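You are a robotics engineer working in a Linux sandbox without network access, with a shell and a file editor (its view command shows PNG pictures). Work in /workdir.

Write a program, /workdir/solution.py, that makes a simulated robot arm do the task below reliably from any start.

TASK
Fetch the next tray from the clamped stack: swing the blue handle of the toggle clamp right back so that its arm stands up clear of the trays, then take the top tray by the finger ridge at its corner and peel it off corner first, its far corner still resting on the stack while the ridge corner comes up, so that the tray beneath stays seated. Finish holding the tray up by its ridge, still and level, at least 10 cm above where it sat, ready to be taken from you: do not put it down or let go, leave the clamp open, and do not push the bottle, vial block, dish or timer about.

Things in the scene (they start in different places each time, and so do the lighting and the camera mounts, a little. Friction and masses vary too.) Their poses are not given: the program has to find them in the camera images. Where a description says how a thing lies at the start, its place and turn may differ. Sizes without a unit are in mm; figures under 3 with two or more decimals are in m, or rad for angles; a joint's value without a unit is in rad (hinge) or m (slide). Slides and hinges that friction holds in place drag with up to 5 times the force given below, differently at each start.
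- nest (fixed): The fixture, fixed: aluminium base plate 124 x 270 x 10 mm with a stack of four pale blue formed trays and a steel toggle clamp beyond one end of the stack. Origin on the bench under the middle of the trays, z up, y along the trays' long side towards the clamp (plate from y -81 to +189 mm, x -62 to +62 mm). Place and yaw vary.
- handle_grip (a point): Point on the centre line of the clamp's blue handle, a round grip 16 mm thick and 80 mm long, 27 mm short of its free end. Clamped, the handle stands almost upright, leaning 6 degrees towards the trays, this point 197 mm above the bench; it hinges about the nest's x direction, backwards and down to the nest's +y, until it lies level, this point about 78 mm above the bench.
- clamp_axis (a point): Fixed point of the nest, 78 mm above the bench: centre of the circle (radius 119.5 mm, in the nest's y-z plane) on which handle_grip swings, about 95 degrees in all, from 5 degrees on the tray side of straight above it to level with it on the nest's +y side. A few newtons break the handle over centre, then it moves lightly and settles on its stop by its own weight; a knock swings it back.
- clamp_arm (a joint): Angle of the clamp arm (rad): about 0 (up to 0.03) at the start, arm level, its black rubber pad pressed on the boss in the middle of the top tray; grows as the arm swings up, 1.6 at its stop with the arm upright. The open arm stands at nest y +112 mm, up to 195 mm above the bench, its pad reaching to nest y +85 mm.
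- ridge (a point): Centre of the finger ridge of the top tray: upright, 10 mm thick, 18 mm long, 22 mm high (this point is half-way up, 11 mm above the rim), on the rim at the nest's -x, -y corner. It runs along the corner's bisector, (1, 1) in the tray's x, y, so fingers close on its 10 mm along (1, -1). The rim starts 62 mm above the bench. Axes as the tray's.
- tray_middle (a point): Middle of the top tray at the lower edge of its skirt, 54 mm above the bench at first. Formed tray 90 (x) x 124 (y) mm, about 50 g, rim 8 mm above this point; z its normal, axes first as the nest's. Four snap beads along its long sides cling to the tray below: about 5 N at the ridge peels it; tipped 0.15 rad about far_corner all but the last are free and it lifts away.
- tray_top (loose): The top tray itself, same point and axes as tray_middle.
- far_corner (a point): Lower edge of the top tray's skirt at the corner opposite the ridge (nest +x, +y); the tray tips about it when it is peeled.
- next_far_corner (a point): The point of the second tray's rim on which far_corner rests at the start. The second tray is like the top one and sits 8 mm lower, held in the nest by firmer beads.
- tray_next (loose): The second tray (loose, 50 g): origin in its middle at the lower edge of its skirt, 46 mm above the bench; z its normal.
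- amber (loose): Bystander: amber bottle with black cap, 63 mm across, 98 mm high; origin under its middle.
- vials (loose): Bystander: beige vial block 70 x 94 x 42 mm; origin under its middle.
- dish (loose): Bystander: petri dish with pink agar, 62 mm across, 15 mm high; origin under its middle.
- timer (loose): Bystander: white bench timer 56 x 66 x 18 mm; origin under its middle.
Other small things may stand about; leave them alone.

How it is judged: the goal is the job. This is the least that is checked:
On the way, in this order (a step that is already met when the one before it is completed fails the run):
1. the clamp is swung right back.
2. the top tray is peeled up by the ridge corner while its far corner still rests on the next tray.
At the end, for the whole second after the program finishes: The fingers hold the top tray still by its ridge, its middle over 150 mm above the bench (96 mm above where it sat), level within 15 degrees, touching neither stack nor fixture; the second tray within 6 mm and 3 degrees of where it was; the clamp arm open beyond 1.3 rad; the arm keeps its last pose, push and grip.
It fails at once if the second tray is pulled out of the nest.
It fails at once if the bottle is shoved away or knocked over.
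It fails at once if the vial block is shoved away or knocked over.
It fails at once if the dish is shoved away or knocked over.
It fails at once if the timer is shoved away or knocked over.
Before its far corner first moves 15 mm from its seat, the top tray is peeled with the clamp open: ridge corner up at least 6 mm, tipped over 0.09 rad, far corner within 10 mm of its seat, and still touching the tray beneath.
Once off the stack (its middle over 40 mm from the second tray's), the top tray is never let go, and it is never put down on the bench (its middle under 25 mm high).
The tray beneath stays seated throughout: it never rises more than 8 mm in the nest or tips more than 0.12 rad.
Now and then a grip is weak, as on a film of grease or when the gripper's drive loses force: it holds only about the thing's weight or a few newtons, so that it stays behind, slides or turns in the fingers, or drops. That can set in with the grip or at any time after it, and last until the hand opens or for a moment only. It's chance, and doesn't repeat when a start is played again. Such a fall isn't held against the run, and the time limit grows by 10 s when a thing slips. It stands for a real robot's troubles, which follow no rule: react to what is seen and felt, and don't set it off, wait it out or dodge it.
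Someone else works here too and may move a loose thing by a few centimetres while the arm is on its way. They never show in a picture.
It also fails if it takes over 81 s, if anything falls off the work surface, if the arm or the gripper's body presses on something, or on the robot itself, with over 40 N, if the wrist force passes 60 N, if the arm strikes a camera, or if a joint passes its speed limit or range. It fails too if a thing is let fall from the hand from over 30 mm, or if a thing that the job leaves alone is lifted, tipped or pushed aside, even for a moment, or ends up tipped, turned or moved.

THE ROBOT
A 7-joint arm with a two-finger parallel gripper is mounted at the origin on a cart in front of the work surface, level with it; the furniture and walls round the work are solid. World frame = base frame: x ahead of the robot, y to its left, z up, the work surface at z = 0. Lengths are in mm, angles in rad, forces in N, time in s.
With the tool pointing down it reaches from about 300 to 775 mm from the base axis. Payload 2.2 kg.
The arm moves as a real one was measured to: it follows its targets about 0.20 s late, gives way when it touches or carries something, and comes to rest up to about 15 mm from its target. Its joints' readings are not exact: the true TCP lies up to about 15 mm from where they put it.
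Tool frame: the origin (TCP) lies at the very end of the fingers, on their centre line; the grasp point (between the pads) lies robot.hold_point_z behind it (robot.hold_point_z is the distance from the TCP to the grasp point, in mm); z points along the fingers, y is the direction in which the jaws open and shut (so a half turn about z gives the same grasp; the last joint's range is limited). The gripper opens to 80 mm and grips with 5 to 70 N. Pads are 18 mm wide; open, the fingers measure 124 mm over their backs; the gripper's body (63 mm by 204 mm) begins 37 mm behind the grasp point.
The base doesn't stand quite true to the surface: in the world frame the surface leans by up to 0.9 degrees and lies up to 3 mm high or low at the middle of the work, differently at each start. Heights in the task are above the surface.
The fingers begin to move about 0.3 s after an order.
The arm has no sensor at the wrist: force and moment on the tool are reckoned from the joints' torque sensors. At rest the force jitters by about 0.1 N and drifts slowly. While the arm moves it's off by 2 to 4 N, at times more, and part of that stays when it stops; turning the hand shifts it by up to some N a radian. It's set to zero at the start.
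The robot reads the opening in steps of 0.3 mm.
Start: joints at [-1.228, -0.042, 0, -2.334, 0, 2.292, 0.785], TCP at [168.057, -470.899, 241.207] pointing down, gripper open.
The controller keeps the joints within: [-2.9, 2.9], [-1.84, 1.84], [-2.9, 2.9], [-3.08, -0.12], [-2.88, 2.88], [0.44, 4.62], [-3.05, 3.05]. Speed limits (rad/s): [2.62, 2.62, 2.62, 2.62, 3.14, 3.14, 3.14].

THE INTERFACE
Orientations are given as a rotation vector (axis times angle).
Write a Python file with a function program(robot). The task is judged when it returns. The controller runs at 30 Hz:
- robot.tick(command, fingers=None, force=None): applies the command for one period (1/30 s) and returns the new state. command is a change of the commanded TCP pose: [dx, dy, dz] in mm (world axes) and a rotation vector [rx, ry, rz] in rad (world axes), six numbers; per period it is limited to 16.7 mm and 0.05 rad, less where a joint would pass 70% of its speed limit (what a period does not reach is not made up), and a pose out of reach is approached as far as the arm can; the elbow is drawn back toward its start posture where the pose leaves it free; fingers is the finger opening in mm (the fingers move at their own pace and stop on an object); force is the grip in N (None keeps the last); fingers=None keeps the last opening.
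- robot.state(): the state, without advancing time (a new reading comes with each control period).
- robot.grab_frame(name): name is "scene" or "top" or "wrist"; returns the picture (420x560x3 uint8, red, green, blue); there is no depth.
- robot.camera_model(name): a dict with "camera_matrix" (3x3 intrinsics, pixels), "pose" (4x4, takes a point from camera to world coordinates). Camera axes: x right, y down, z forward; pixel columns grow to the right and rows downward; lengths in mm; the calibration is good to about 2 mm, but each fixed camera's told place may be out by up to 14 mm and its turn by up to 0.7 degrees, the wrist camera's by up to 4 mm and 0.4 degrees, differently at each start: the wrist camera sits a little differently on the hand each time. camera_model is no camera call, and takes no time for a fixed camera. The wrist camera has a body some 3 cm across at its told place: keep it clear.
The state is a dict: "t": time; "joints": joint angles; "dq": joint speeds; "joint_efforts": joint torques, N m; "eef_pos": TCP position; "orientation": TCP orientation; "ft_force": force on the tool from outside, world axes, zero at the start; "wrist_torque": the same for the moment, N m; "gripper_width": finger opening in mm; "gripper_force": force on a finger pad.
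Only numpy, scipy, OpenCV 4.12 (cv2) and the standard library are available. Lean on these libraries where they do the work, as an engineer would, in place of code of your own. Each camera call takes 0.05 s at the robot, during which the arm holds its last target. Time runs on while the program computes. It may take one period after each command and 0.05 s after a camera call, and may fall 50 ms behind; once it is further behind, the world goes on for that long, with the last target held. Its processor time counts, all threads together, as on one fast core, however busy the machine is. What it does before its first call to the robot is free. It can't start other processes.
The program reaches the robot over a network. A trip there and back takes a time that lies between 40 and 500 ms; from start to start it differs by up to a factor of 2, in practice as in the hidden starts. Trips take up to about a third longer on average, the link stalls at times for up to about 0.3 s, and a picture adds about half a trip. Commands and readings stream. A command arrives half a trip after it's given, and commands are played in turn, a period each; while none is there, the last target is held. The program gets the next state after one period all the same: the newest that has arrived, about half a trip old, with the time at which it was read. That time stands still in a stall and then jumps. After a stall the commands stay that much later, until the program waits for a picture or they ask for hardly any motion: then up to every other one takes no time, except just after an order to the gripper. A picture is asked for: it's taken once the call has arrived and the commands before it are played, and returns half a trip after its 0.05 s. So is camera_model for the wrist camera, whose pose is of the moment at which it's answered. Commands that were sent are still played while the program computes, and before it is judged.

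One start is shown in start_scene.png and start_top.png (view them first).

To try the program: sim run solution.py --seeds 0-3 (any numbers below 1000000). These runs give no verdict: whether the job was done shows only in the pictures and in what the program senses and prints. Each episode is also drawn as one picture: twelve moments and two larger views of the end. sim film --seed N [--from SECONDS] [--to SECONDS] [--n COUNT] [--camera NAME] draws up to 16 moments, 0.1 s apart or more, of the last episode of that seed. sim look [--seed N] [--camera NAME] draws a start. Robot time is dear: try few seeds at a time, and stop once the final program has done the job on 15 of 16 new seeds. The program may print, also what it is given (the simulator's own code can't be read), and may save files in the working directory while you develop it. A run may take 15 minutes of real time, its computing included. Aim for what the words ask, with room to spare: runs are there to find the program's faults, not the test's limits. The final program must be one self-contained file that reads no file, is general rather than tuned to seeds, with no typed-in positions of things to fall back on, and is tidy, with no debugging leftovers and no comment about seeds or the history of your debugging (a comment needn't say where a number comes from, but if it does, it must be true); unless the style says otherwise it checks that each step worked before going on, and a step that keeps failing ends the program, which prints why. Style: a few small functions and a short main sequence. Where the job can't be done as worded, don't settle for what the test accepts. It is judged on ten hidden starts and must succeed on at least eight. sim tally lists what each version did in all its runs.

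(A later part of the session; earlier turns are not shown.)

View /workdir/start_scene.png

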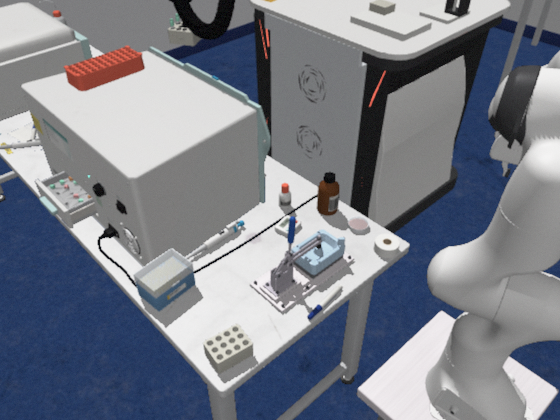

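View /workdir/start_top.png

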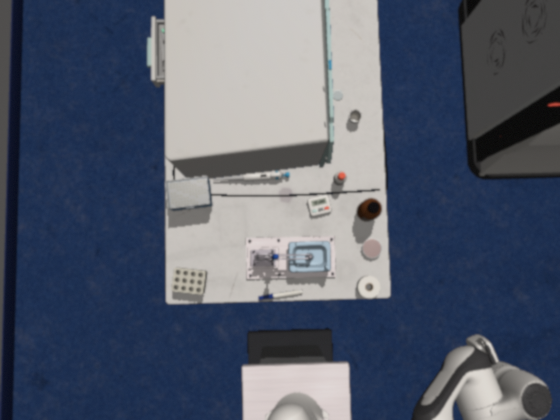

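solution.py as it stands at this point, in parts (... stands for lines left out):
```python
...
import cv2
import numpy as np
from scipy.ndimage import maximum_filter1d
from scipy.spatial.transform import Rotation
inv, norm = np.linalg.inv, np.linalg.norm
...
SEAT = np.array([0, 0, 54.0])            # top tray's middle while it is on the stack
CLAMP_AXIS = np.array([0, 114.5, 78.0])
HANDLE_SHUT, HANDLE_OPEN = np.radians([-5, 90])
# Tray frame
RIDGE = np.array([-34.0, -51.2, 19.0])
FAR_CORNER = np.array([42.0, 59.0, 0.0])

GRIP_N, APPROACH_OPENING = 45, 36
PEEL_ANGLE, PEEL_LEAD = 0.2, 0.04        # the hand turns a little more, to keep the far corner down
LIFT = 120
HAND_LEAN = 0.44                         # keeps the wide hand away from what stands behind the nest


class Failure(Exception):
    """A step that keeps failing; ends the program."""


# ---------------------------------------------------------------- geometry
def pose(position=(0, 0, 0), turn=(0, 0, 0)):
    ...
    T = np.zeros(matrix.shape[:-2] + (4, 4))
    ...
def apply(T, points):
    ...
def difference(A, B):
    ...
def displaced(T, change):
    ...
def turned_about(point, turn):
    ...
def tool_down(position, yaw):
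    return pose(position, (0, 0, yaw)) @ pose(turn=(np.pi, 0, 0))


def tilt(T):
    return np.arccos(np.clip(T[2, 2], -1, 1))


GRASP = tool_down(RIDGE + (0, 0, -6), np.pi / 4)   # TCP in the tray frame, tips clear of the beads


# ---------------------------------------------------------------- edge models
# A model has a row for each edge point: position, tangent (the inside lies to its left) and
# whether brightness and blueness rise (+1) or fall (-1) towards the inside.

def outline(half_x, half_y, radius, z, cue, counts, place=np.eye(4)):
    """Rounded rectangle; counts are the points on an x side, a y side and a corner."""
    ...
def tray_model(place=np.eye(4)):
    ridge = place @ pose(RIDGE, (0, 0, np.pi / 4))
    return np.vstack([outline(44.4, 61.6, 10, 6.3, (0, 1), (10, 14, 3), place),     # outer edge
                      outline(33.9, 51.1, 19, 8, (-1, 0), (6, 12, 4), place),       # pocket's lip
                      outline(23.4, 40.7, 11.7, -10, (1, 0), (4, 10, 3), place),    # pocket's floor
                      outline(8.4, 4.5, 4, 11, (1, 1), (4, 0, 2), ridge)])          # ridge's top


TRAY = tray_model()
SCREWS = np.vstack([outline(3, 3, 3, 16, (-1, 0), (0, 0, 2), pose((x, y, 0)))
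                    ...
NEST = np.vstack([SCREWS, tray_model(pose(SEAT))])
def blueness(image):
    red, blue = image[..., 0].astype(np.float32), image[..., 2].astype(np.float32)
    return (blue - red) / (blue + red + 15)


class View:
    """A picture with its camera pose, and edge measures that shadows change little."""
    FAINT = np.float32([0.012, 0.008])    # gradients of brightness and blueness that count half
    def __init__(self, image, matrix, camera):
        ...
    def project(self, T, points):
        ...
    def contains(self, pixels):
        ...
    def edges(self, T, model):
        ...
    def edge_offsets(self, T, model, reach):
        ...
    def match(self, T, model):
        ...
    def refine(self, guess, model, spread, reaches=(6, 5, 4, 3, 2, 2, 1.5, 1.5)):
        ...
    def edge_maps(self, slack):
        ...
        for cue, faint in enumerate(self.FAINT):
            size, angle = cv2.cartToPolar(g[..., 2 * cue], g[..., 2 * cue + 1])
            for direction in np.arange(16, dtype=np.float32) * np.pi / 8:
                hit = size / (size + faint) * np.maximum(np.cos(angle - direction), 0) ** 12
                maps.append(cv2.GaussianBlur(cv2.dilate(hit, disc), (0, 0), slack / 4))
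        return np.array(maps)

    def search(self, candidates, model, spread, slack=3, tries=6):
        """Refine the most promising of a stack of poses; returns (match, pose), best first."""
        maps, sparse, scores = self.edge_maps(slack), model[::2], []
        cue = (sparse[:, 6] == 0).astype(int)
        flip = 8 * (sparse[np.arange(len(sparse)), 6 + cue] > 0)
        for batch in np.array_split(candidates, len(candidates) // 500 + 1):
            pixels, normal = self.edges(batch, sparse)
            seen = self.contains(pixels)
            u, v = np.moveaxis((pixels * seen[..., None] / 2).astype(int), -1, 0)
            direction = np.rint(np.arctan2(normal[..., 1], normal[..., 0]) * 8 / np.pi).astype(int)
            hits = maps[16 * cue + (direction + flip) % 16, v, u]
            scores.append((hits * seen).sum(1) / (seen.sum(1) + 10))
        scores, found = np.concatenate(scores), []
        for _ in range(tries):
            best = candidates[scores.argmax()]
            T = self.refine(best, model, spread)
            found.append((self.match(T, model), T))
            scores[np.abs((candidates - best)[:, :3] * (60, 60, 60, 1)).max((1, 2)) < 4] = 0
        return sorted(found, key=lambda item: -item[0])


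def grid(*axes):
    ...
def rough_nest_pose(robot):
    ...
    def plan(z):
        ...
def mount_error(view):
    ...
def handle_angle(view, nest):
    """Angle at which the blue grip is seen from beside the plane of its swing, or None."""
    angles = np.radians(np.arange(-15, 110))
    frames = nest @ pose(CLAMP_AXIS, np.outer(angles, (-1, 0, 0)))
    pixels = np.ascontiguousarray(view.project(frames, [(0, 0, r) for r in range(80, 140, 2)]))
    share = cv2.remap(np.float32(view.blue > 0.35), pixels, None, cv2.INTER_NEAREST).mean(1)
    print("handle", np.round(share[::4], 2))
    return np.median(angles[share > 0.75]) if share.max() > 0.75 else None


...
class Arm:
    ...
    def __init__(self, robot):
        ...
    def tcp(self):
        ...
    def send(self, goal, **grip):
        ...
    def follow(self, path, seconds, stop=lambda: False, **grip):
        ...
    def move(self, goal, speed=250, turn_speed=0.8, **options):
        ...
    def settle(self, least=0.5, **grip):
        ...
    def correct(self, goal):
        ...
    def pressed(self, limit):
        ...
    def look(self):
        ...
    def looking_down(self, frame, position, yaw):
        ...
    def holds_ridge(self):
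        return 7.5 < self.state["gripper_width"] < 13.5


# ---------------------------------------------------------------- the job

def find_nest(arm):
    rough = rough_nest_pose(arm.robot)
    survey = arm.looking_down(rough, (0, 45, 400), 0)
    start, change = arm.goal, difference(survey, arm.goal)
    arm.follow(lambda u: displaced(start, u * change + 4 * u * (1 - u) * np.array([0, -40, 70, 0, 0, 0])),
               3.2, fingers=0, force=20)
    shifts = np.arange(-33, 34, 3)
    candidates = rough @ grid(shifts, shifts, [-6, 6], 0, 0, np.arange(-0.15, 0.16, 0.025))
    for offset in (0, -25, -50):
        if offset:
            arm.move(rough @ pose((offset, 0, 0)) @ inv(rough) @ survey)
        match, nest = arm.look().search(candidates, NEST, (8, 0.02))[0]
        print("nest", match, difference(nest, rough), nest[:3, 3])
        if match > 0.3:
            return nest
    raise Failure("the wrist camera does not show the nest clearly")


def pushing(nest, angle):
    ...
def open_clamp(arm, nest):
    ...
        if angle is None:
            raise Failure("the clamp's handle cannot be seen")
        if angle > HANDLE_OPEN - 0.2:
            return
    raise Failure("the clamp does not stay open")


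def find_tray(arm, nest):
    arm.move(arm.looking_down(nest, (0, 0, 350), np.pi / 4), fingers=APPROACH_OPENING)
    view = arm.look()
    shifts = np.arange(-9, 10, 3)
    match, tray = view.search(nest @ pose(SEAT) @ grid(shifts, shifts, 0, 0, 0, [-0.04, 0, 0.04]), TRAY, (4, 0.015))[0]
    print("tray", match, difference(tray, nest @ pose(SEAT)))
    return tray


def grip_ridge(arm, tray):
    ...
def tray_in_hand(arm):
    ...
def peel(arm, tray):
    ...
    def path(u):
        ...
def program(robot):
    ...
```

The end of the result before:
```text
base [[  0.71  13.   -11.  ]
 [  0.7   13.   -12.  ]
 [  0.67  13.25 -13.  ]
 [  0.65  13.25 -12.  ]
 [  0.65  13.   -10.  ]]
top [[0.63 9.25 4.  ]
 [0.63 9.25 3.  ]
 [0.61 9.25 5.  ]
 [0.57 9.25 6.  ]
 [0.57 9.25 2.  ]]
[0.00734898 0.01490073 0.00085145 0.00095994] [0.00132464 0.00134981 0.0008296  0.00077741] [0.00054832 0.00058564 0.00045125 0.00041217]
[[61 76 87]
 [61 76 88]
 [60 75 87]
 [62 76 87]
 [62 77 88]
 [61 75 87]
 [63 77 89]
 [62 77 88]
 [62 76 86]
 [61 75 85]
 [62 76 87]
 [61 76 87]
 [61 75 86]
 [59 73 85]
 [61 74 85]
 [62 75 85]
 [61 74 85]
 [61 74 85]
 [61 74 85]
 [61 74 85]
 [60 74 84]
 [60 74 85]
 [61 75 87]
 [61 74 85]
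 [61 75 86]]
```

```bash
cd /workdir; python3 - <<'E'
s=open('solution.py').read()
s=s.replace("""                      outline(8.4, 4.5""","""                      outline(13, 13, 13, -11, (-1, 0), (0, 0, 4), place),          # boss's foot
                      outline(9.2, 9.2, 9.2, 4, (1, 0), (0, 0, 3), place),          # boss's top
                      outline(8.4, 4.5""")
s=s.replace("[0.012, 0.008]","[0.008, 0.006]").replace("PEEL_ANGLE, PEEL_LEAD = 0.2, 0.04 ","PEEL_ANGLE, PEEL_LEAD = 0.22, 0.04")
s=s.replace('''    print("handle", np.round(share[::4], 2))\n''','')
a=s.index('    def search(');b=s.index('def grid(')
s=s[:a]+'''    def scores(self, maps, candidates, model):
        """Rough match of the model for each of a stack of poses."""
        sparse, scores = model[::2], []
        cue = (sparse[:, 6] == 0).astype(int)
        flip = 8 * (sparse[np.arange(len(sparse)), 6 + cue] > 0)
        for batch in np.array_split(candidates, len(candidates) // 500 + 1):
            pixels, normal = self.edges(batch, sparse)
            seen = self.contains(pixels)
            u, v = np.moveaxis((pixels * seen[..., None] / 2).astype(int), -1, 0)
            direction = np.rint(np.arctan2(normal[..., 1], normal[..., 0]) * 8 / np.pi).astype(int)
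            hits = maps[16 * cue + (direction + flip) % 16, v, u]
            scores.append((hits * seen).sum(1) / (seen.sum(1) + 10))
        return np.concatenate(scores)

    def search(self, candidates, model, spread, slack=3, tries=6):
        """Refine the most promising of a stack of poses; returns the best match and its pose."""
        scores, found = self.scores(self.edge_maps(slack), candidates, model), []
        for _ in range(tries):
            best = candidates[scores.argmax()]
            T = self.refine(best, model, spread)
            found.append((self.match(T, model), T))
            scores[np.abs((candidates - best)[:, :3] * (60, 60, 60, 1)).max((1, 2)) < 4] = 0
        return max(found, key=lambda item: item[0])


'''+s[b:]
s=s.replace("NEST, (8, 0.02))[0]","NEST, (8, 0.02))")
a=s.index('def find_tray')
s=s[:a]+'''def tray_on_stack(arm, seat):
    """Look down on the stack; returns the match and pose of the tray that lies uppermost."""
    arm.move(arm.looking_down(seat, (0, 0, 295), np.pi / 4), fingers=APPROACH_OPENING)
    shifts = np.arange(-12, 13, 3)
    nearby = seat @ grid(shifts, shifts, [-8, 0, 8], 0, 0, np.arange(-0.12, 0.13, 0.04))
    match, tray = arm.look().search(nearby, TRAY, (6, 0.03))
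    print("tray", match, difference(tray, seat))
    return match, tray


def find_tray_again(arm, seat):
    match, tray = tray_on_stack(arm, seat)
    if match > 0.45 and (tray - seat)[2, 3] > -4:
        return tray
    arm.move(arm.looking_down(seat, (-40, -40, 400), np.pi / 4))
    arm.look()
    raise Failure("the tray is lost")


def grip_ridge(arm, tray):
    """Close the fingers on the ridge; returns the tray's pose, or None if that failed."""
    for height, tolerance in ((32, (6, 5, 6)), (0, (2, 1.5, 2))):
        grasp = GRASP @ pose((0, 0, -height))
        if not arm.move(tray @ grasp, speed=110 if height else 40, stop=arm.pressed(12)):
            return None
        for _ in range(5):
            view = arm.look()
            tray = view.refine(tray, TRAY, (2.5, 0.01), (10, 8, 6, 4, 3, 2, 2, 1.5))
            error = difference(inv(tray @ grasp) @ arm.tcp, np.eye(4))
            print("approach", height, round(view.match(tray, TRAY), 2), tray[:3, 3], error, arm.state["t"])
            if view.match(tray, TRAY) < 0.2:
                return None
            if (abs(error[:3]) < tolerance).all() and norm(error[3:]) < 0.04:
                break
            arm.correct(tray @ grasp)
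    arm.settle(0.9, fingers=0, force=GRIP_N)
    print("grip", arm.state["gripper_width"], arm.state["gripper_force"])
    return tray if arm.holds_ridge() else None


def tray_in_hand(arm):
    """The tray's pose, allowing for its having turned or slid between the pads; None if gone."""
    view = arm.look()
    if not arm.holds_ridge():
        print("gone", arm.state["t"])
        return None
    slips = grid(np.arange(-10, 11, 2), 0, np.arange(-4, 17, 2), 0, np.arange(-0.4, 1.5, 0.04), 0)
    candidates = arm.tcp @ PADS @ slips @ inv(GRASP @ PADS)
    match, tray = view.search(candidates, TRAY, (2, 0.03), slack=5)
    print("inhand", round(match, 2), slippage(arm, tray), "tilt", round(tilt(tray), 3), "mid", tray[:3, 3], "far", apply(tray, FAR_CORNER), arm.state["gripper_width"], round(arm.state["gripper_force"]), arm.state["t"])
    return tray if arm.holds_ridge() else None


def slippage(arm, tray):
    """How far the ridge has slid from its place between the pads, and how far the tray droops."""
    slip = difference(inv(arm.tcp @ PADS) @ tray @ GRASP @ PADS, np.eye(4))
    return np.array([norm(slip[:3]), -slip[4]])


def peel(arm, seat):
    """Tip the tray about its far corner until the beads are free; returns its pose, or None."""
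    pivot = apply(seat, FAR_CORNER)
    axis = np.cross(apply(seat, RIDGE) - pivot, seat[:3, 2])
    axis /= norm(axis)
    angle, lead = PEEL_ANGLE, PEEL_LEAD
    for _ in range(3):
        start = arm.goal
        arm.follow(lambda u: displaced(turned_about(pivot, axis * angle * u) @ start,
                                       np.r_[0, 0, 0, axis * lead * min(1, 3 * u)]),
                   0.5 + 9 * angle, stop=arm.lost_ridge)
        tray = tray_in_hand(arm)
        if tray is None or slippage(arm, tray)[0] > MAX_SLIDE:
            return None
        tipped = tilt(inv(seat) @ tray)
        if tipped > 0.15:
            return tray
        angle, lead = PEEL_ANGLE - tipped, 0
    return None


def hold_up(arm, seat, start):
    """Lift the tray clear and hold it level above the stack; False if it will not stay put."""
    arm.move(pose((0, 0, 22)) @ arm.goal, speed=30, stop=arm.lost_ridge)
    level = pose((*start[:2, 3], seat[2, 3] + LIFT)) @ pose(turn=(0, 0, np.arctan2(start[1, 0], start[0, 0])))
    level = pose(-8 * seat[:3, 1]) @ level
    last = np.zeros(2)
    for count in range(6):
        tray = tray_in_hand(arm)
        if tray is None:
            return False
        slip = slippage(arm, tray)
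        if slip[0] > MAX_SLIDE or slip[1] > (MAX_DROOP if count else 0.06):
            return False
        steady = (abs(slip - last) < (1.5, 0.04)).all()
        if steady and tilt(inv(seat) @ tray) < 0.1 and tray[2, 3] > level[2, 3] - 12:
            return True
        last = slip
        arm.move(displaced(arm.goal, difference(level @ inv(tray) @ arm.tcp, arm.tcp)),
                 speed=70, turn_speed=0.4, stop=arm.lost_ridge)
    return False


def lay_back(arm, seat):
    """Stand the tray's far corner on its seat, then lower the ridge corner onto the stack."""
    rest = apply(seat, FAR_CORNER)
    tray = tray_in_hand(arm)
    if tray is not None and norm(apply(tray, FAR_CORNER) - rest) > 12:
        for _ in range(3):
            rise = rest[2] + 20 - apply(tray, FAR_CORNER)[2]
            if rise < 8:
                break
            arm.move(pose((0, 0, rise + 8)) @ arm.goal, speed=70, stop=arm.lost_ridge)
            tray = tray_in_hand(arm)
            if tray is None:
                return
        inside = apply(seat, FAR_CORNER - (3, 3, 0))
        arm.move(pose(inside + (0, 0, 20) - apply(tray, FAR_CORNER)) @ arm.goal, speed=70, stop=arm.lost_ridge)
        tray = tray_in_hand(arm)
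        if tray is None:
            return
        arm.move(pose(inside - (0, 0, 3) - apply(tray, FAR_CORNER)) @ arm.goal, speed=40, stop=arm.lost_ridge)
        tray = tray_in_hand(arm)
    if tray is None:
        return
    start, corner, pads = arm.goal, apply(tray, FAR_CORNER), (arm.tcp @ PADS)[:3, 3]
    swing, turn = difference(seat, tray)[3:], difference(seat @ GRASP, arm.tcp)[3:]
    arm.follow(lambda u: displaced(start, np.r_[apply(turned_about(corner, u * swing), pads) - pads
                                                + u * (rest - corner), u * turn]),
               1 + 2.5 * norm(swing), stop=arm.lost_ridge)
    tray_in_hand(arm)


def let_go(arm, seat):
    """Open the hand, having laid the tray back on the stack if it is still held, and back off."""
    if arm.holds_ridge():
        lay_back(arm, seat)
    arm.settle(0.9, fingers=APPROACH_OPENING)
    arm.move(pose((0, 0, 50)) @ arm.goal, speed=80)


def fetch_tray(arm, nest):
    match, seat = tray_on_stack(arm, nest @ pose(SEAT))
    if match < 0.3:
        raise Failure("the top tray cannot be seen")
    for attempt in range(4):
        start = grip_ridge(arm, find_tray_again(arm, seat) if attempt else seat)
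        if start is not None:
            seated = norm((start - seat)[:3, 3]) < 10
            if (not seated or peel(arm, start) is not None) and hold_up(arm, seat, start):
                return
        print("The grip did not hold; trying again.")
        let_go(arm, seat)
    raise Failure("the tray will not stay in the fingers")


def program(robot):
    np.set_printoptions(precision=3, suppress=True, linewidth=200)
    try:
        arm = Arm(robot)
        nest = find_nest(arm)
        open_clamp(arm, nest)
        fetch_tray(arm, nest)
        print("Holding the tray up.")
    except Failure as failure:
        print("Stopped:", failure)
'''
s=s.replace("""        return 7.5 < self.state["gripper_width"] < 13.5
""","""        return 7.5 < self.state["gripper_width"] < 13.5

    def lost_ridge(self):
        return not self.holds_ridge()
""")
s=s.replace("tips clear of the beads\n","tips clear of the beads\nPADS = pose((0, 0, -8.8))                          # middle of the pads in the tool frame\n")
s=s.replace("LIFT = 120\n","LIFT = 120\nMAX_SLIDE, MAX_DROOP = 7, 0.6            # a tray that slips further is gripped anew\n")
s=s.replace("return np.array([norm(slip[:3]), -slip[4]])","return np.array([norm(slip[:3]), -slip[4]])")
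open('solution.py','w').write(s)
E
python3 - <<'E'
import sys;sys.path.insert(0,'/workdir')
from solution import *
# sign of a droop about tool y
for a in (.3,-.3):
    print(a, apply(GRASP@PADS@pose(turn=(0,a,0))@inv(GRASP@PADS),FAR_CORNER))
E
```

```text
0.3 [42.3972498  59.3972498  39.88282504]
-0.3 [ 33.28640448  50.28640448 -37.93549596]
```

```bash
cd /workdir; python3 - <<'E'
s=open('solution.py').read()
s=s.replace("np.arange(-0.4, 1.5, 0.04), 0)","np.arange(-1.5, 0.5, 0.04), 0)")
s=s.replace('''def hold_up(arm, seat, start):
    """Lift the tray clear and hold it level above the stack; False if it will not stay put."""
''','''def hold_up(arm, seat, start):
    """Lift the tray clear and hold it level above the stack; False if it will not stay put."""
    last = slippage(arm, start)
''').replace("    last = np.zeros(2)\n","").replace("(MAX_DROOP if count else 0.06)","(MAX_DROOP if count else last[1] + 0.06)")
s=s.replace('''        start = grip_ridge(arm, find_tray_again(arm, seat) if attempt else seat)
        if start is not None:
            seated = norm((start - seat)[:3, 3]) < 10
            if (not seated or peel(arm, start) is not None) and hold_up(arm, seat, start):
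                return
''','''        tray = grip_ridge(arm, find_tray_again(arm, seat) if attempt else seat)
        if tray is not None and norm((tray - seat)[:3, 3]) < 10:
            tray = peel(arm, tray)
        if tray is not None and hold_up(arm, seat, tray):
            return
''')
s=s.replace('''    level = pose((*start[:2, 3], seat[2, 3] + LIFT)) @ pose(turn=(0, 0, np.arctan2(start[1, 0], start[0, 0])))
    level = pose(-8 * seat[:3, 1]) @ level
''','''    level = seat @ pose((0, -10, LIFT), (0, 0, difference(start, seat)[5]))
''')
open('solution.py','w').write(s)
E
cat solution.py rec.py > dev.py; sim run dev.py --seeds 20-25 | tee out.txt
```

```text
seed 20: stopped at 91.01 s: out of time (91.01 s, 1.79 s of it while the program computed)
  peaks (forces smoothed over 0.04 s; joint_speed as a share of its limit): {'wrist_N': 10.62, 'joint_speed': 0.67}
  printed:
    mount [-0.861 -0.625  0.802]
    nest 0.6604009523488984 [11.505 14.049  4.282 -0.01  -0.022 -0.033] [557.505  32.049   4.282]
    angle 1.562069680534925 18.4
    tray 0.6701384346514988 [-0.875 -1.536 -1.021  0.011  0.002 -0.004]
    approach 32 0.43 [557.014  32.504  59.055] [26.849 -8.155 34.942 -0.004 -0.002 -0.067] 24.5167
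    approach 32 0.5 [557.208  32.659  58.952] [ 9.099  3.29  17.516 -0.017  0.013  0.005] 26.7083
    approach 32 0.51 [557.261  32.284  58.479] [ 5.39  -3.646 15.554  0.001  0.007 -0.002] 28.375
    approach 32 0.52 [557.3    32.162  58.378] [ 4.14  -5.945 15.543  0.002  0.003 -0.002] 29.8
    approach 32 0.53 [557.33   32.222  58.379] [ 4.031 -6.411 15.731  0.002  0.002 -0.002] 31.3583
    approach 0 0.45 [557.487  32.513  58.614] [ 2.403 -8.529  3.146  0.013 -0.002  0.006] 33.425
    approach 0 0.43 [557.397  32.563  58.4  ] [ 5.55  -4.933  3.28   0.004  0.002  0.004] 34.7667
    approach 0 0.42 [557.449  32.624  58.49 ] [ 7.094 -3.828  3.463 -0.002  0.002  0.001] 36.0
    approach 0 0.43 [557.452  32.676  58.488] [ 7.46  -3.707  3.5   -0.003  0.001  0.002] 37.325
    approach 0 0.42 [557.436  32.637  58.347] [ 7.719 -3.686  3.47  -0.003  0.002  0.001] 38.5667
    grip 9.622 45.98275891486992
    inhand 0.43 [ 7.941 -0.094] tilt 0.167 mid [557.123  37.683  70.971] far [582.104 104.619  59.118] 9.622 45 43.25
    The grip did not hold; trying again.
    inhand 0.42 [ 7.929 -0.094] tilt 0.167 mid [557.113  37.604  70.931] far [582.008 104.563  59.026] 9.622 45 44.25
    inhand 0.41 [ 7.649 -0.05 ] tilt 0.034 mid [557.216  31.146  59.743] far [583.867  98.484  60.419] 9.622 45 46.6417
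    tray 0.6865997649955009 [ 0.864 -2.763 -0.308 -0.005 -0.007  0.001]
    approach 32 0.54 [557.46   30.596  58.381] [ 2.959 -4.016 10.705  0.011  0.012 -0.003] 52.425
    approach 32 0.53 [557.383  30.827  58.563] [ 6.743 -1.969 12.477  0.     0.003  0.   ] 53.6667
    approach 32 0.53 [557.337  30.919  58.535] [ 8.006 -3.302 15.065  0.    -0.001 -0.001] 54.9167
    approach 32 0.53 [557.341  30.92   58.543] [ 8.462 -2.716 14.487 -0.003 -0.001  0.003] 56.225
    approach 32 0.52 [557.364  30.945  58.584] [ 7.893 -2.66  14.599 -0.003 -0.     0.005] 57.5667
    approach 0 0.44 [557.606  31.246  58.561] [ 4.359 -8.63   3.364  0.002  0.005  0.012] 59.6167
    approach 0 0.44 [557.776  31.589  58.484] [ 4.441 -8.454  3.53  -0.002  0.007  0.008] 60.8417
    approach 0 0.43 [557.666  31.649  58.472] [ 7.579 -3.439  3.489 -0.006  0.005  0.002] 62.075
    approach 0 0.42 [557.858  32.021  58.381] [ 8.011 -3.361  3.502 -0.005  0.006 -0.007] 63.325
    approach 0 0.42 [557.83   32.089  58.369] [ 8.313 -3.341  3.498 -0.003  0.004 -0.011] 64.575
    grip 10.187999999999999 1.6027281496616297
    inhand 0.48 [21.592 -0.267] tilt 0.03 mid [556.068  35.107  59.256] far [582.27  102.623  59.057] 9.622 1 69.3083
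    The grip did not hold; trying again.
    inhand 0.49 [21.106 -0.266] tilt 0.027 mid [556.308  35.359  59.495] far [582.76  102.777  59.255] 9.622 1 70.3667
    inhand 0.5 [14.516 -0.035] tilt 0.024 mid [557.515  32.3    59.025] far [582.144 100.404  58.548] 10.187999999999999 1 72.6167
    tray 0.6790487322733499 [ 0.775 -1.789 -0.22  -0.008 -0.01   0.013]
    approach 32 0.53 [557.331  31.575  58.328] [ 1.781 -5.801 10.055  0.02  -0.003 -0.004] 78.7667
    approach 32 0.53 [557.223  31.792  58.499] [ 6.29  -2.71  11.618  0.004 -0.002 -0.001] 80.3833
    approach 32 0.54 [557.182  31.778  58.575] [ 8.096 -2.954 14.574  0.    -0.001 -0.001] 81.65
    approach 32 0.52 [557.182  32.013  58.698] [ 8.673 -1.4   14.381 -0.006 -0.001  0.004] 82.9083
    approach 32 0.51 [557.107  31.964  58.702] [ 7.908 -1.761 14.6   -0.006 -0.001  0.006] 84.3167
    approach 0 0.45 [557.496  32.181  58.8  ] [ 3.459 -9.091  3.319  0.004  0.002  0.01 ] 86.35
    approach 0 0.44 [557.481  32.293  58.549] [ 4.408 -8.341  3.385  0.     0.008  0.009] 87.6083
    approach 0 0.43 [557.364  32.264  58.47 ] [ 7.518 -3.477  3.539 -0.005  0.009 -0.001] 88.8833
    approach 0 0.42 [557.619  32.554  58.412] [ 7.896 -3.408  3.499 -0.005  0.008 -0.01 ] 90.1417
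    d/r_2194978.pkl
seed 21: ran (34.77 s, 0.8 s of it while the program computed)
  peaks (forces smoothed over 0.04 s; joint_speed as a share of its limit): {'wrist_N': 7.7, 'joint_speed': 0.37}
  printed:
    mount [-1.834 -0.392  0.433]
    nest 0.7596924251484874 [ -5.095 -12.165   7.179  -0.016  -0.002   0.026] [488.905 -78.165   7.179]
    angle 1.5533430342749532 17.2
    tray 0.8093459641652974 [-0.536 -1.834 -1.062  0.    -0.007 -0.002]
    approach 32 0.7 [487.86  -78.449  61.122] [ 2.324 -2.831 -0.226  0.014  0.015 -0.004] 21.9917
    approach 0 0.63 [487.603 -78.023  61.531] [ 1.774 -2.697 -1.773  0.011  0.016 -0.006] 23.675
    approach 0 0.63 [487.676 -77.982  61.624] [ 0.254  0.181 -0.359 -0.004  0.006 -0.001] 25.1083
    grip 9.622 44.975266456604004
    inhand 0.61 [ 0.486 -0.023] tilt 0.217 mid [491.001 -76.454  75.183] far [553.403 -43.129  59.68 ] 9.622 45 29.3333
    inhand 0.6 [ 0.337 -0.019] tilt 0.23 mid [494.195 -76.6    90.668] far [556.566 -43.659  74.243] 9.622 45 31.0833
    inhand 0.58 [ 0.314 -0.023] tilt 0.043 mid [484.143 -90.512 181.612] far [548.5   -57.385 179.2  ] 9.622 45 33.2333
    Holding the tray up.
    d/r_2193068.pkl
seed 22: ran (38.17 s, 1.07 s of it while the program computed)
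  peaks (forces smoothed over 0.04 s; joint_speed as a share of its limit): {'wrist_N': 4.53, 'joint_speed': 0.55}
  printed:
    mount [ 1.194 -0.965 -1.762]
    nest 0.734999218333844 [13.24  -1.408  3.163 -0.006 -0.015 -0.009] [591.24   52.592   3.163]
    angle 1.5271630954950384 18.4333
    tray 0.8053767998756193 [-1.534 -1.655 -2.46  -0.002  0.003 -0.   ]
    approach 32 0.67 [589.598  53.199  56.512] [-0.679 -1.754  2.611 -0.002  0.013 -0.011] 24.5333
    approach 0 0.61 [589.203  53.451  56.937] [ 0.926 -1.625 -0.019  0.     0.017 -0.011] 26.4167
    approach 0 0.62 [589.216  53.464  56.952] [ 0.203  0.376 -0.486 -0.007  0.005 -0.   ] 27.7083
    grip 9.622 44.98011589050293
    inhand 0.54 [ 0.826 -0.062] tilt 0.191 mid [591.52   55.936  70.211] far [605.832 125.607  56.567] 9.622 45 32.2083
    inhand 0.55 [ 0.724 -0.052] tilt 0.209 mid [595.192  54.967  87.484] far [609.947 124.294  72.616] 9.622 45 34.1417
    inhand 0.55 [ 1.024 -0.062] tilt 0.041 mid [598.392  42.242 173.959] far [613.926 112.951 171.971] 9.622 45 36.6083
    Holding the tray up.
    d/r_2193089.pkl
seed 23: ran (37.48 s, 1.06 s of it while the program computed)
  peaks (forces smoothed over 0.04 s; joint_speed as a share of its limit): {'wrist_N': 7.91, 'joint_speed': 0.34}
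  printed:
    mount [-0.07  -0.641  2.859]
    nest 0.7069517143490506 [ 6.786  9.134  5.717 -0.014 -0.015  0.015] [472.786 -80.866   5.717]
    angle 1.562069680534925 17.6
    tray 0.7436841880605706 [-0.469 -2.507 -0.877 -0.007 -0.002 -0.002]
    approach 32 0.59 [471.967 -81.674  59.827] [ 1.301 -2.317 -0.118  0.014  0.014 -0.001] 22.6583
    approach 0 0.51 [471.774 -81.352  60.048] [ 1.459 -2.022 -1.957  0.014  0.014 -0.003] 24.4917
    approach 0 0.5 [471.817 -81.25   60.081] [-0.123 -0.157 -0.482  0.003  0.003  0.   ] 26.0917
    grip 9.622 44.980831146240234
    inhand 0.46 [ 1.022 -0.059] tilt 0.185 mid [475.911 -78.399  72.999] far [536.773 -41.34   60.06 ] 9.622 45 30.35
    inhand 0.45 [ 1.226 -0.058] tilt 0.195 mid [478.798 -79.49   90.255] far [539.74  -42.793  76.674] 9.622 45 32.1083
    inhand 0.42 [ 0.89  -0.018] tilt 0.074 mid [470.414 -93.999 178.335] far [532.451 -56.863 174.164] 9.622 45 34.3917
    inhand 0.41 [ 0.857 -0.019] tilt 0.016 mid [462.556 -88.53  178.834] far [524.365 -50.794 178.012] 9.622 45 35.9417
    Holding the tray up.
    d/r_2193081.pkl
seed 24: ran (49.32 s, 0.86 s of it while the program computed)
  peaks (forces smoothed over 0.04 s; joint_speed as a share of its limit): {'wrist_N': 17.71, 'joint_speed': 0.68}
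  printed:
    mount [-3.444  2.579 -1.969]
    nest 0.6789398859531791 [ 20.929 -18.959   4.046   0.002  -0.026   0.022] [574.929 -80.959   4.046]
    angle 1.5533430342749532 17.2333
    tray 0.7369259994689971 [-2.192 -1.798 -2.233  0.006  0.006 -0.   ]
    approach 32 0.5 [573.36  -81.752  57.81 ] [31.316  2.583 34.981 -0.016  0.005 -0.04 ] 23.1583
    approach 32 0.61 [573.118 -82.956  57.717] [ 9.787  6.202 28.582 -0.011  0.     0.008] 25.3417
    approach 32 0.66 [573.205 -83.226  57.228] [ 4.847  3.134 15.465 -0.004  0.007 -0.   ] 27.125
    approach 32 0.66 [573.206 -83.286  57.212] [ 4.555  2.15  16.    -0.     0.002  0.   ] 28.5583
    approach 32 0.65 [573.201 -83.317  57.165] [ 4.517  1.903 15.88   0.001  0.001  0.   ] 29.9333
    approach 0 0.61 [573.192 -83.25   57.31 ] [ 1.971 -4.345  2.774  0.016 -0.006  0.002] 31.9
    approach 0 0.61 [573.239 -83.199  57.326] [ 3.351 -1.733  3.034  0.001  0.     0.001] 33.1083
    approach 0 0.6 [573.221 -83.16   57.278] [ 3.376 -1.682  3.156 -0.001 -0.     0.001] 34.325
    approach 0 0.6 [573.223 -83.135  57.25 ] [ 3.379 -1.666  3.208 -0.001  0.001  0.001] 35.5167
    approach 0 0.6 [573.226 -83.148  57.262] [ 3.373 -1.66   3.226 -0.001  0.001  0.001] 36.725
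    grip 9.622 46.77411858152482
    inhand 0.51 [ 3.159 -0.107] tilt 0.128 mid [572.26  -77.767  67.884] far [603.147 -12.894  58.801] 9.622 45 41.3583
    inhand 0.51 [ 3.166 -0.115] tilt 0.204 mid [573.698 -74.751  73.906] far [603.918 -10.556  59.39 ] 9.622 45 43.5667
    inhand 0.52 [ 3.126 -0.099] tilt 0.228 mid [574.821 -75.608  90.377] far [605.196 -11.89   74.181] 9.622 45 45.4333
    inhand 0.49 [ 3.196 -0.084] tilt 0.045 mid [576.13  -97.023 174.726] far [607.222 -31.66  172.283] 9.622 45 47.7917
    Holding the tray up.
    d/r_2194644.pkl
seed 25: ran (37.55 s, 0.76 s of it while the program computed)
  peaks (forces smoothed over 0.04 s; joint_speed as a share of its limit): {'wrist_N': 4.83, 'joint_speed': 0.59}
  printed:
    mount [ 1.431  2.077 -0.182]
    nest 0.6623771803856553 [19.555  2.754  5.037 -0.002 -0.006 -0.032] [569.555  52.754   5.037]
    angle 1.562069680534925 18.2833
    tray 0.7668228744974556 [-1.619 -1.92  -2.006 -0.001  0.009 -0.003]
    approach 32 0.62 [568.771  51.963  58.654] [-0.09  -1.982  4.047  0.004  0.015 -0.008] 24.225
    approach 0 0.54 [568.583  52.05   59.015] [ 0.759 -2.023  0.036 -0.001  0.017 -0.012] 26.075
    approach 0 0.53 [568.573  52.16   59.177] [ 0.236  0.537 -0.643 -0.009  0.002  0.   ] 27.425
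    grip 9.622 44.99390423297882
    inhand 0.51 [ 1.149 -0.059] tilt 0.192 mid [571.374  54.416  72.95 ] far [591.839 122.497  59.122] 9.622 45 31.8083
    inhand 0.49 [ 1.342 -0.06 ] tilt 0.199 mid [574.772  53.018  89.851] far [595.68  120.867  75.556] 9.622 45 33.7
    inhand 0.5 [ 1.051 -0.05 ] tilt 0.046 mid [578.046  40.689 175.836] far [599.661 109.734 172.569] 9.622 45 36.025
    Holding the tray up.
    d/r_2194127.pkl
seed 20 drawn, picture: /workdir/pics/film_26_20.png
seed 21 drawn, picture: /workdir/pics/film_26_21.png
seed 22 drawn, picture: /workdir/pics/film_26_22.png
seed 23 drawn, picture: /workdir/pics/film_26_23.png
seed 24 drawn, picture: /workdir/pics/film_26_24.png
seed 25 drawn, picture: /workdir/pics/film_26_25.png
6 run
```

```bash
cd /workdir; cat > jq.py <<'E'
import sys,pickle
from solution import *
np.set_printoptions(precision=2,suppress=True,linewidth=200)
shots,log,models,fits=pickle.load(open(sys.argv[1],'rb'))
t0,t1,k=map(float,sys.argv[2:5]);p=np.array(log[0][0]['eef_pos'])
for i,(st,c,kw) in enumerate(log):
    p=p+c[:3]
    if i%k==0 and t0<st['t']<t1: print('%.2f'%st['t'],st['eef_pos'].round(),(st['eef_pos']-p).round(),st['joints'],st['dq'])
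E
python3 jq.py d/r_2194978.pkl 1 25 9; python3 jq.py d/r_2194644.pkl 14 24 9
```

```text
1.01 [ 168. -471.  241.] [-10. -11. -10.] [-1.23 -0.04  0.   -2.34  0.    2.29  0.79] [-0.  0.  0.  0.  0.  0.  0.]
1.31 [ 176. -467.  243.] [-26. -35. -28.] [-1.22 -0.05  0.01 -2.34 -0.    2.29  0.78] [ 0.07 -0.09  0.06 -0.03  0.   -0.   -0.09]
1.61 [ 201. -447.  261.] [-35. -56. -35.] [-1.18 -0.11  0.03 -2.36  0.01  2.27  0.73] [ 0.17 -0.32  0.09 -0.14  0.12 -0.1  -0.23]
1.92 [ 238. -406.  289.] [-40. -70. -30.] [-1.12 -0.22  0.06 -2.41  0.06  2.24  0.65] [ 0.28 -0.39  0.1  -0.18  0.17 -0.1  -0.28]
2.14 [ 269. -365.  308.] [-54. -96. -26.] [-1.04 -0.31  0.09 -2.46  0.1   2.22  0.58] [ 0.37 -0.39  0.11 -0.19  0.19 -0.07 -0.27]
2.48 [ 312. -302.  327.] [ -58. -107.  -11.] [-0.92 -0.42  0.12 -2.52  0.15  2.21  0.52] [ 0.22 -0.22  0.05 -0.14  0.06 -0.   -0.07]
2.81 [ 348. -241.  333.] [ -65. -121.    3.] [-0.8  -0.48  0.15 -2.55  0.21  2.21  0.46] [ 0.54 -0.16  0.17 -0.1   0.19  0.03 -0.12]
3.11 [ 394. -161.  334.] [ -57. -110.   17.] [-0.63 -0.51  0.2  -2.58  0.26  2.27  0.43] [ 0.54  0.    0.17 -0.09  0.15  0.28 -0.09]
3.41 [429. -86. 327.] [-51. -91.  25.] [-0.48 -0.49  0.25 -2.6   0.29  2.37  0.41] [ 0.47  0.17  0.16 -0.01  0.07  0.36 -0.05]
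3.71 [458. -23. 310.] [-39. -61.  19.] [-0.35 -0.42  0.29 -2.6   0.3   2.48  0.4 ] [ 0.36  0.29  0.1   0.02 -0.    0.37 -0.03]
4.01 [479.  23. 295.] [-21. -21.   5.] [-0.26 -0.33  0.31 -2.58  0.3   2.57  0.39] [ 0.23  0.26  0.01  0.1   0.    0.21 -0.02]
4.31 [490.  44. 287.] [-9. -0. -3.] [-0.22 -0.28  0.31 -2.56  0.29  2.61  0.39] [ 0.09  0.08 -0.06  0.04 -0.04  0.04  0.  ]
4.61 [492.  43. 287.] [-7. -1. -3.] [-0.19 -0.27  0.27 -2.55  0.28  2.61  0.39] [ 0.1   0.   -0.11  0.   -0.05 -0.   -0.  ]
4.90 [492.  43. 288.] [-7. -1. -2.] [-0.16 -0.27  0.24 -2.55  0.27  2.61  0.39] [ 0.1   0.01 -0.1  -0.   -0.04  0.   -0.  ]
5.21 [493.  42. 288.] [-7. -2. -2.] [-0.13 -0.27  0.21 -2.55  0.25  2.61  0.39] [ 0.09  0.01 -0.09  0.   -0.03  0.   -0.  ]
5.47 [493.  42. 288.] [-7. -2. -2.] [-0.11 -0.26  0.19 -2.55  0.24  2.61  0.39] [ 0.08  0.   -0.08 -0.   -0.04  0.    0.01]
6.38 [493.  42. 288.] [-10.  -6.   1.] [-0.07 -0.26  0.15 -2.55  0.23  2.61  0.4 ] [-0. -0. -0.  0. -0. -0.  0.]
6.80 [493.  44. 287.] [-18. -17.   8.] [-0.06 -0.26  0.15 -2.55  0.22  2.62  0.4 ] [ 0.04  0.01 -0.03  0.   -0.08  0.03  0.  ]
7.11 [498.  51. 285.] [-25. -25.  16.] [-0.02 -0.24  0.12 -2.55  0.17  2.65  0.27] [ 0.19  0.1  -0.1  -0.   -0.19  0.19 -0.78]
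7.40 [506.  64. 276.] [-26. -26.  16.] [ 0.04 -0.2   0.09 -2.55  0.11  2.72 -0.02] [ 0.23  0.16 -0.13 -0.   -0.19  0.27 -1.18]
7.70 [516.  79. 265.] [-21. -18.  10.] [ 0.1  -0.15  0.05 -2.55  0.07  2.8  -0.39] [ 0.21  0.17 -0.13  0.02 -0.07  0.25 -1.27]
8.00 [525.  91. 257.] [-13.  -6.  20.] [ 0.16 -0.11  0.02 -2.54  0.07  2.86 -0.73] [ 0.13  0.12 -0.08  0.04 -0.    0.14 -0.88]
8.29 [529.  96. 252.] [-8. -2. 54.] [ 0.18 -0.09  0.01 -2.53  0.07  2.89 -0.88] [ 0.02  0.05 -0.02 -0.    0.    0.07 -0.16]
8.59 [533.  96. 232.] [-5. -1. 40.] [ 0.18 -0.03  0.   -2.53  0.07  2.95 -0.9 ] [ 0.01  0.32 -0.   -0.04  0.06  0.35 -0.09]
8.89 [534.  94. 194.] [-4. -3.  2.] [ 0.18  0.06  0.   -2.54  0.1   3.04 -0.94] [-0.    0.19 -0.    0.    0.05  0.17 -0.06]
9.20 [534.  94. 189.] [-3. -3. -3.] [ 0.18  0.08  0.   -2.54  0.11  3.06 -0.94] [ 0.   -0.    0.    0.   -0.    0.01 -0.  ]
9.51 [534.  95. 189.] [-3. -3. -3.] [ 0.18  0.08  0.01 -2.54  0.11  3.06 -0.94] [ 0. -0.  0. -0. -0.  0. -0.]
9.81 [534.  95. 189.] [-4. -2. -3.] [ 0.18  0.08  0.01 -2.54  0.11  3.06 -0.94] [-0. -0.  0. -0.  0.  0. -0.]
10.11 [534.  96. 189.] [-7. -4. -5.] [ 0.18  0.08  0.01 -2.54  0.11  3.06 -0.94] [ 0. -0.  0.  0.  0. -0.  0.]
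10.41 [535.  97. 191.] [-5. -4. -5.] [ 0.18  0.08  0.01 -2.54  0.11  3.07 -0.95] [-0.01  0.    0.04 -0.    0.05  0.06 -0.05]
10.69 [536.  99. 192.] [-2. -9. -5.] [ 0.18  0.08  0.02 -2.54  0.12  3.08 -0.95] [-0.    0.    0.01  0.    0.    0.01 -0.  ]
10.99 [536. 100. 192.] [  0. -19.  -8.] [ 0.18  0.08  0.02 -2.54  0.12  3.08 -0.95] [-0.    0.    0.01  0.   -0.   -0.   -0.  ]
11.30 [535. 108. 193.] [  3. -27.  -9.] [ 0.19  0.08  0.02 -2.54  0.09  3.08 -0.93] [ 0.06  0.   -0.   -0.   -0.2   0.    0.23]
11.58 [533. 120. 194.] [  5. -32.  -7.] [ 0.22  0.07  0.01 -2.54  0.02  3.08 -0.85] [ 0.12 -0.01 -0.08 -0.   -0.3  -0.    0.33]
11.90 [529. 137. 195.] [  6. -34.  -2.] [ 0.26  0.07 -0.02 -2.54 -0.08  3.08 -0.73] [ 0.15 -0.   -0.08 -0.   -0.35  0.    0.41]
12.18 [524. 153. 195.] [  6. -37.   6.] [ 0.3   0.07 -0.04 -2.54 -0.19  3.08 -0.61] [ 0.17  0.   -0.11 -0.   -0.38 -0.    0.45]
12.50 [516. 172. 193.] [  2. -36.  17.] [ 0.36  0.07 -0.08 -2.54 -0.31  3.08 -0.46] [ 0.22  0.02 -0.15  0.01 -0.39  0.    0.46]
12.78 [510. 189. 187.] [ -0. -34.  25.] [ 0.43  0.09 -0.13 -2.53 -0.42  3.08 -0.33] [ 0.27  0.1  -0.2   0.06 -0.37  0.    0.45]
13.10 [505. 207. 174.] [ -2. -28.  29.] [ 0.53  0.13 -0.2  -2.51 -0.52  3.09 -0.2 ] [ 0.32  0.15 -0.25  0.06 -0.28  0.08  0.38]
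13.40 [501. 222. 159.] [ -4. -22.  30.] [ 0.63  0.18 -0.28 -2.49 -0.59  3.12 -0.1 ] [ 0.34  0.18 -0.28  0.06 -0.14  0.11  0.25]
13.69 [499. 233. 143.] [ -6. -16.  29.] [ 0.72  0.23 -0.36 -2.48 -0.6   3.15 -0.05] [ 0.3   0.2  -0.24  0.05 -0.    0.13  0.12]
14.00 [497. 240. 126.] [ -7. -11.  25.] [ 0.8   0.29 -0.42 -2.47 -0.6   3.2  -0.02] [ 0.19  0.19 -0.15  0.04  0.02  0.14  0.04]
14.28 [496. 245. 112.] [-8. -8. 19.] [ 0.84  0.34 -0.45 -2.46 -0.57  3.23 -0.02] [ 0.11  0.16 -0.06  0.02  0.17  0.11 -0.  ]
14.60 [496. 248.  99.] [-8. -5. 10.] [ 0.86  0.39 -0.46 -2.45 -0.51  3.26 -0.04] [ 0.04  0.11 -0.    0.01  0.2   0.08 -0.12]
14.90 [497. 248.  92.] [-7. -4.  3.] [ 0.87  0.41 -0.46 -2.45 -0.45  3.28 -0.08] [ 0.03  0.06 -0.    0.    0.18  0.05 -0.14]
15.18 [498. 249.  92.] [-6. -4.  2.] [ 0.88  0.42 -0.46 -2.45 -0.41  3.28 -0.12] [ 0.02  0.    0.01 -0.01  0.15 -0.   -0.13]
15.48 [498. 249.  91.] [  3.  -2. -25.] [ 0.88  0.42 -0.45 -2.45 -0.36  3.28 -0.16] [-0.    0.    0.03 -0.01  0.14  0.   -0.13]
15.78 [498. 249.  91.] [ 11.   1. -47.] [ 0.89  0.42 -0.45 -2.46 -0.32  3.28 -0.19] [ 0.04 -0.02 -0.01 -0.02  0.15 -0.   -0.13]
16.09 [501. 251. 116.] [ 38.  19. -66.] [ 0.96  0.36 -0.51 -2.47 -0.29  3.27 -0.23] [ 0.36 -0.32 -0.32 -0.12  0.07 -0.18 -0.08]
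16.38 [493. 247. 140.] [  65.   36. -104.] [ 1.07  0.28 -0.63 -2.52 -0.28  3.23 -0.24] [ 0.8  -0.29 -0.85 -0.21 -0.   -0.15 -0.  ]
16.69 [478. 236. 185.] [  75.   41. -103.] [ 1.49  0.14 -1.08 -2.57 -0.54  3.13 -0.08] [ 1.25 -0.65 -1.43 -0.02 -1.85 -0.55  1.37]
17.00 [445. 225. 210.] [ 44.  31. -82.] [ 1.49 -0.15 -1.1  -2.59 -0.99  2.85  0.22] [-0.75 -1.09  0.75 -0.2  -0.4  -0.84  0.04]
17.28 [430. 212. 253.] [ 28.  18. -39.] [ 1.31 -0.38 -0.92 -2.64 -1.02  2.71  0.2 ] [-0.42 -0.39  0.38 -0.15 -0.   -0.11 -0.11]
17.61 [422. 209. 260.] [ 20.  14. -32.] [ 1.21 -0.41 -0.82 -2.67 -0.98  2.71  0.17] [-0.26  0.03  0.3  -0.04  0.2  -0.   -0.12]
17.88 [420. 208. 261.] [ 18.  14. -31.] [ 1.14 -0.39 -0.74 -2.68 -0.92  2.72  0.13] [-0.27  0.08  0.28 -0.02  0.2   0.08 -0.13]
18.64 [420. 207. 260.] [  2.  35. -27.] [ 0.98 -0.35 -0.59 -2.69 -0.81  2.77  0.06] [-0.03  0.01  0.03 -0.    0.03  0.01 -0.01]
18.95 [429. 192. 255.] [-40.  90. -15.] [ 0.95 -0.33 -0.6  -2.69 -0.68  2.79 -0.01] [-0.06  0.11 -0.33  0.    0.97  0.14 -0.59]
19.25 [472. 120. 239.] [-50.  91. -14.] [ 1.01 -0.27 -0.83 -2.64 -0.23  2.8  -0.31] [ 0.65  0.33 -1.23  0.37  1.95 -0.01 -1.26]
19.52 [509.  57. 218.] [-33.  56. -28.] [ 1.24 -0.13 -1.16 -2.51  0.33  2.71 -0.66] [ 0.49  0.74 -0.77  0.53  2.09 -0.65 -1.28]
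19.85 [544.  26. 220.] [  2.  26. -26.] [ 1.12  0.1  -1.12 -2.35  0.69  2.53 -0.85] [-0.47  0.35  0.44  0.22  0.12 -0.14 -0.  ]
20.15 [547.  28. 212.] [  5.  28. -34.] [ 1.01  0.13 -1.   -2.33  0.7   2.53 -0.85] [-0.37  0.    0.37  0.02  0.    0.    0.  ]
20.44 [549.  27. 209.] [  6.  26. -37.] [ 0.9   0.13 -0.89 -2.33  0.69  2.53 -0.85] [-0.35 -0.    0.34  0.02 -0.06  0.    0.02]
20.75 [549.  27. 207.] [  6.  27. -39.] [ 0.8   0.13 -0.79 -2.32  0.67  2.53 -0.83] [-0.31 -0.04  0.31  0.   -0.07  0.    0.04]
21.49 [550.  27. 208.] [  7.  28. -31.] [ 0.66  0.11 -0.65 -2.32  0.64  2.53 -0.82] [-0.    0.    0.01  0.    0.    0.    0.  ]
21.80 [550.  28. 207.] [ 8. 35.  3.] [ 0.62  0.11 -0.61 -2.32  0.63  2.54 -0.81] [-0.2   0.02  0.2  -0.   -0.09  0.02  0.06]
22.08 [547.  23. 187.] [ 8. 38. 31.] [ 0.56  0.15 -0.55 -2.32  0.59  2.56 -0.78] [-0.19  0.28  0.23  0.   -0.19  0.14  0.16]
22.38 [540.  15. 139.] [ 2. 37. 23.] [ 0.51  0.25 -0.49 -2.32  0.52  2.61 -0.71] [-0.13  0.38  0.18  0.02 -0.28  0.18  0.27]
22.69 [537.   7.  95.] [ -1.  32. -10.] [ 0.48  0.37 -0.44 -2.3   0.43  2.66 -0.63] [-0.09  0.32  0.12  0.11 -0.26  0.09  0.26]
22.99 [538.   4.  74.] [  1.  28. -31.] [ 0.45  0.43 -0.41 -2.27  0.37  2.67 -0.57] [-0.13  0.05  0.13  0.04 -0.15  0.02  0.12]
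23.30 [541.   2.  72.] [  4.  27. -32.] [ 0.4   0.43 -0.37 -2.26  0.33  2.68 -0.54] [-0.14 -0.    0.13  0.01 -0.12  0.02  0.08]
23.58 [542.   2.  71.] [  4.  27. -34.] [ 0.37  0.43 -0.34 -2.26  0.3   2.68 -0.52] [-0.12  0.    0.12  0.   -0.11  0.02  0.08]
23.90 [542.   2.  69.] [  5.  26. -35.] [ 0.33  0.43 -0.31 -2.26  0.27  2.69 -0.5 ] [-0.05  0.    0.04  0.   -0.03  0.    0.02]
24.68 [543.   2.  69.] [  6.  22. -22.] [ 0.28  0.42 -0.26 -2.26  0.22  2.69 -0.46] [-0.01 -0.    0.01  0.   -0.01  0.    0.01]
24.95 [544.   3.  69.] [ 10.  32. -34.] [ 0.27  0.42 -0.24 -2.26  0.22  2.7  -0.46] [-0.08 -0.01  0.07  0.   -0.04  0.    0.05]
14.27 [535. 135.  96.] [  2.  -3. -24.] [ 0.44  0.37 -0.18 -2.5  -0.02  3.33 -0.66] [-0.    0.    0.    0.    0.02 -0.   -0.  ]
14.56 [538. 137. 105.] [ 13.   0. -36.] [ 0.46  0.35 -0.2  -2.5  -0.01  3.32 -0.66] [ 0.26 -0.21 -0.24 -0.04  0.06 -0.09  0.  ]
14.86 [534. 138. 134.] [ 35.  16. -51.] [ 0.54  0.27 -0.27 -2.53  0.01  3.28 -0.66] [ 0.27 -0.25 -0.28 -0.15  0.   -0.12 -0.02]
15.17 [522. 122. 167.] [ 60.  20. -80.] [ 0.83  0.16 -0.59 -2.59 -0.05  3.22 -0.64] [ 1.5  -0.44 -1.69 -0.2  -0.87 -0.24  0.54]
15.47 [502. 124. 197.] [ 66.  35. -94.] [ 1.11  0.01 -0.95 -2.62 -0.59  3.11 -0.24] [-0.25 -0.69  0.02 -0.04 -1.8  -0.66  1.34]
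15.77 [479. 107. 232.] [ 45.  20. -62.] [ 0.95 -0.22 -0.84 -2.66 -0.79  2.93 -0.12] [-0.49 -0.67  0.42 -0.17 -0.06 -0.39 -0.  ]
16.07 [467. 104. 250.] [ 34.  17. -44.] [ 0.86 -0.31 -0.75 -2.7  -0.79  2.9  -0.13] [-0.24 -0.    0.26 -0.06  0.1   0.   -0.07]
16.36 [464. 105. 251.] [ 30.  18. -43.] [ 0.79 -0.31 -0.67 -2.71 -0.74  2.9  -0.17] [-0.21  0.    0.24 -0.03  0.19  0.   -0.14]
16.67 [463. 104. 251.] [ 29.  17. -42.] [ 0.73 -0.3  -0.6  -2.71 -0.68  2.9  -0.21] [-0.19  0.02  0.22 -0.01  0.18 -0.   -0.13]
16.98 [462. 104. 251.] [ 29.  16. -42.] [ 0.67 -0.3  -0.54 -2.72 -0.63  2.9  -0.25] [-0.18  0.02  0.2  -0.01  0.16  0.02 -0.12]
17.51 [462. 104. 251.] [  6.  52. -34.] [ 0.61 -0.29 -0.47 -2.72 -0.58  2.91 -0.29] [-0.02  0.01  0.02 -0.    0.14  0.   -0.07]
17.84 [474.  72. 242.] [-30.  97. -23.] [ 0.65 -0.26 -0.56 -2.71 -0.31  2.91 -0.46] [ 0.46  0.23 -0.82  0.21  1.62  0.   -1.06]
18.13 [509.  -1. 223.] [-38.  93. -25.] [ 0.84 -0.13 -0.86 -2.57  0.28  2.81 -0.82] [ 0.4   0.68 -0.77  0.7   2.13 -0.74 -1.23]
18.43 [551. -64. 217.] [ -6.  48. -26.] [ 0.72  0.12 -0.88 -2.32  0.72  2.54 -1.01] [-0.78  0.78  0.33  0.77  0.64 -0.77 -0.03]
18.73 [574. -91. 203.] [ 16.  21. -41.] [ 0.55  0.25 -0.77 -2.2   0.78  2.44 -1.01] [-0.34  0.13  0.36  0.11  0.    0.    0.03]
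19.02 [578. -86. 197.] [ 20.  26. -46.] [ 0.46  0.26 -0.68 -2.18  0.78  2.44 -1.  ] [-0.28  0.    0.29  0.04 -0.02  0.    0.03]
19.33 [579. -87. 194.] [ 22.  25. -49.] [ 0.38  0.26 -0.6  -2.17  0.76  2.44 -0.98] [-0.26 -0.02  0.27  0.02 -0.09  0.02  0.06]
19.63 [580. -87. 194.] [ 23.  25. -49.] [ 0.3   0.25 -0.52 -2.17  0.73  2.45 -0.97] [-0.23 -0.03  0.24 -0.   -0.08  0.03  0.05]
19.93 [581. -87. 195.] [ 23.  25. -49.] [ 0.24  0.24 -0.45 -2.17  0.71  2.46 -0.95] [-0.21 -0.02  0.22  0.   -0.07  0.03  0.04]
20.23 [581. -87. 195.] [ 24.  25. -49.] [ 0.18  0.23 -0.39 -2.17  0.69  2.46 -0.94] [-0.19 -0.02  0.19  0.   -0.06  0.02  0.04]
20.89 [582. -87. 196.] [ 25.  29. -29.] [ 0.11  0.23 -0.32 -2.17  0.67  2.47 -0.93] [-0.06 -0.    0.07  0.   -0.04  0.01  0.03]
21.12 [581. -88. 193.] [27. 36. 11.] [ 0.09  0.23 -0.3  -2.17  0.64  2.48 -0.91] [-0.11  0.05  0.12 -0.03 -0.22  0.1   0.15]
21.48 [576. -94. 157.] [24. 39. 22.] [ 0.07  0.3  -0.27 -2.18  0.56  2.54 -0.85] [ 0.    0.13  0.03  0.   -0.05  0.09  0.05]
21.78 [ 571. -101.  130.] [20. 39. 24.] [ 0.07  0.35 -0.26 -2.18  0.47  2.58 -0.78] [ 0.    0.29  0.02  0.01 -0.4   0.19  0.33]
22.07 [ 565. -110.   86.] [ 15.  30. -17.] [ 0.07  0.45 -0.26 -2.16  0.36  2.63 -0.68] [-0.    0.33  0.01  0.12 -0.33  0.11  0.3 ]
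22.38 [ 568. -114.   68.] [ 18.  26. -35.] [ 0.07  0.5  -0.26 -2.13  0.29  2.64 -0.62] [-0.    0.04  0.01  0.03 -0.13 -0.01  0.11]
22.68 [ 569. -114.   68.] [ 18.  26. -35.] [ 0.05  0.5  -0.24 -2.13  0.26  2.64 -0.59] [-0.09 -0.01  0.08  0.   -0.09 -0.    0.06]
23.42 [ 569. -114.   67.] [ 21.  23. -25.] [ 0.01  0.5  -0.19 -2.13  0.22  2.64 -0.56] [-0.02  0.01  0.03 -0.01 -0.02  0.02 -0.  ]
23.73 [ 568. -114.   67.] [ 28.  32. -37.] [-0.01  0.49 -0.18 -2.13  0.2   2.64 -0.55] [-0.07 -0.01  0.06  0.   -0.05  0.    0.07]
```

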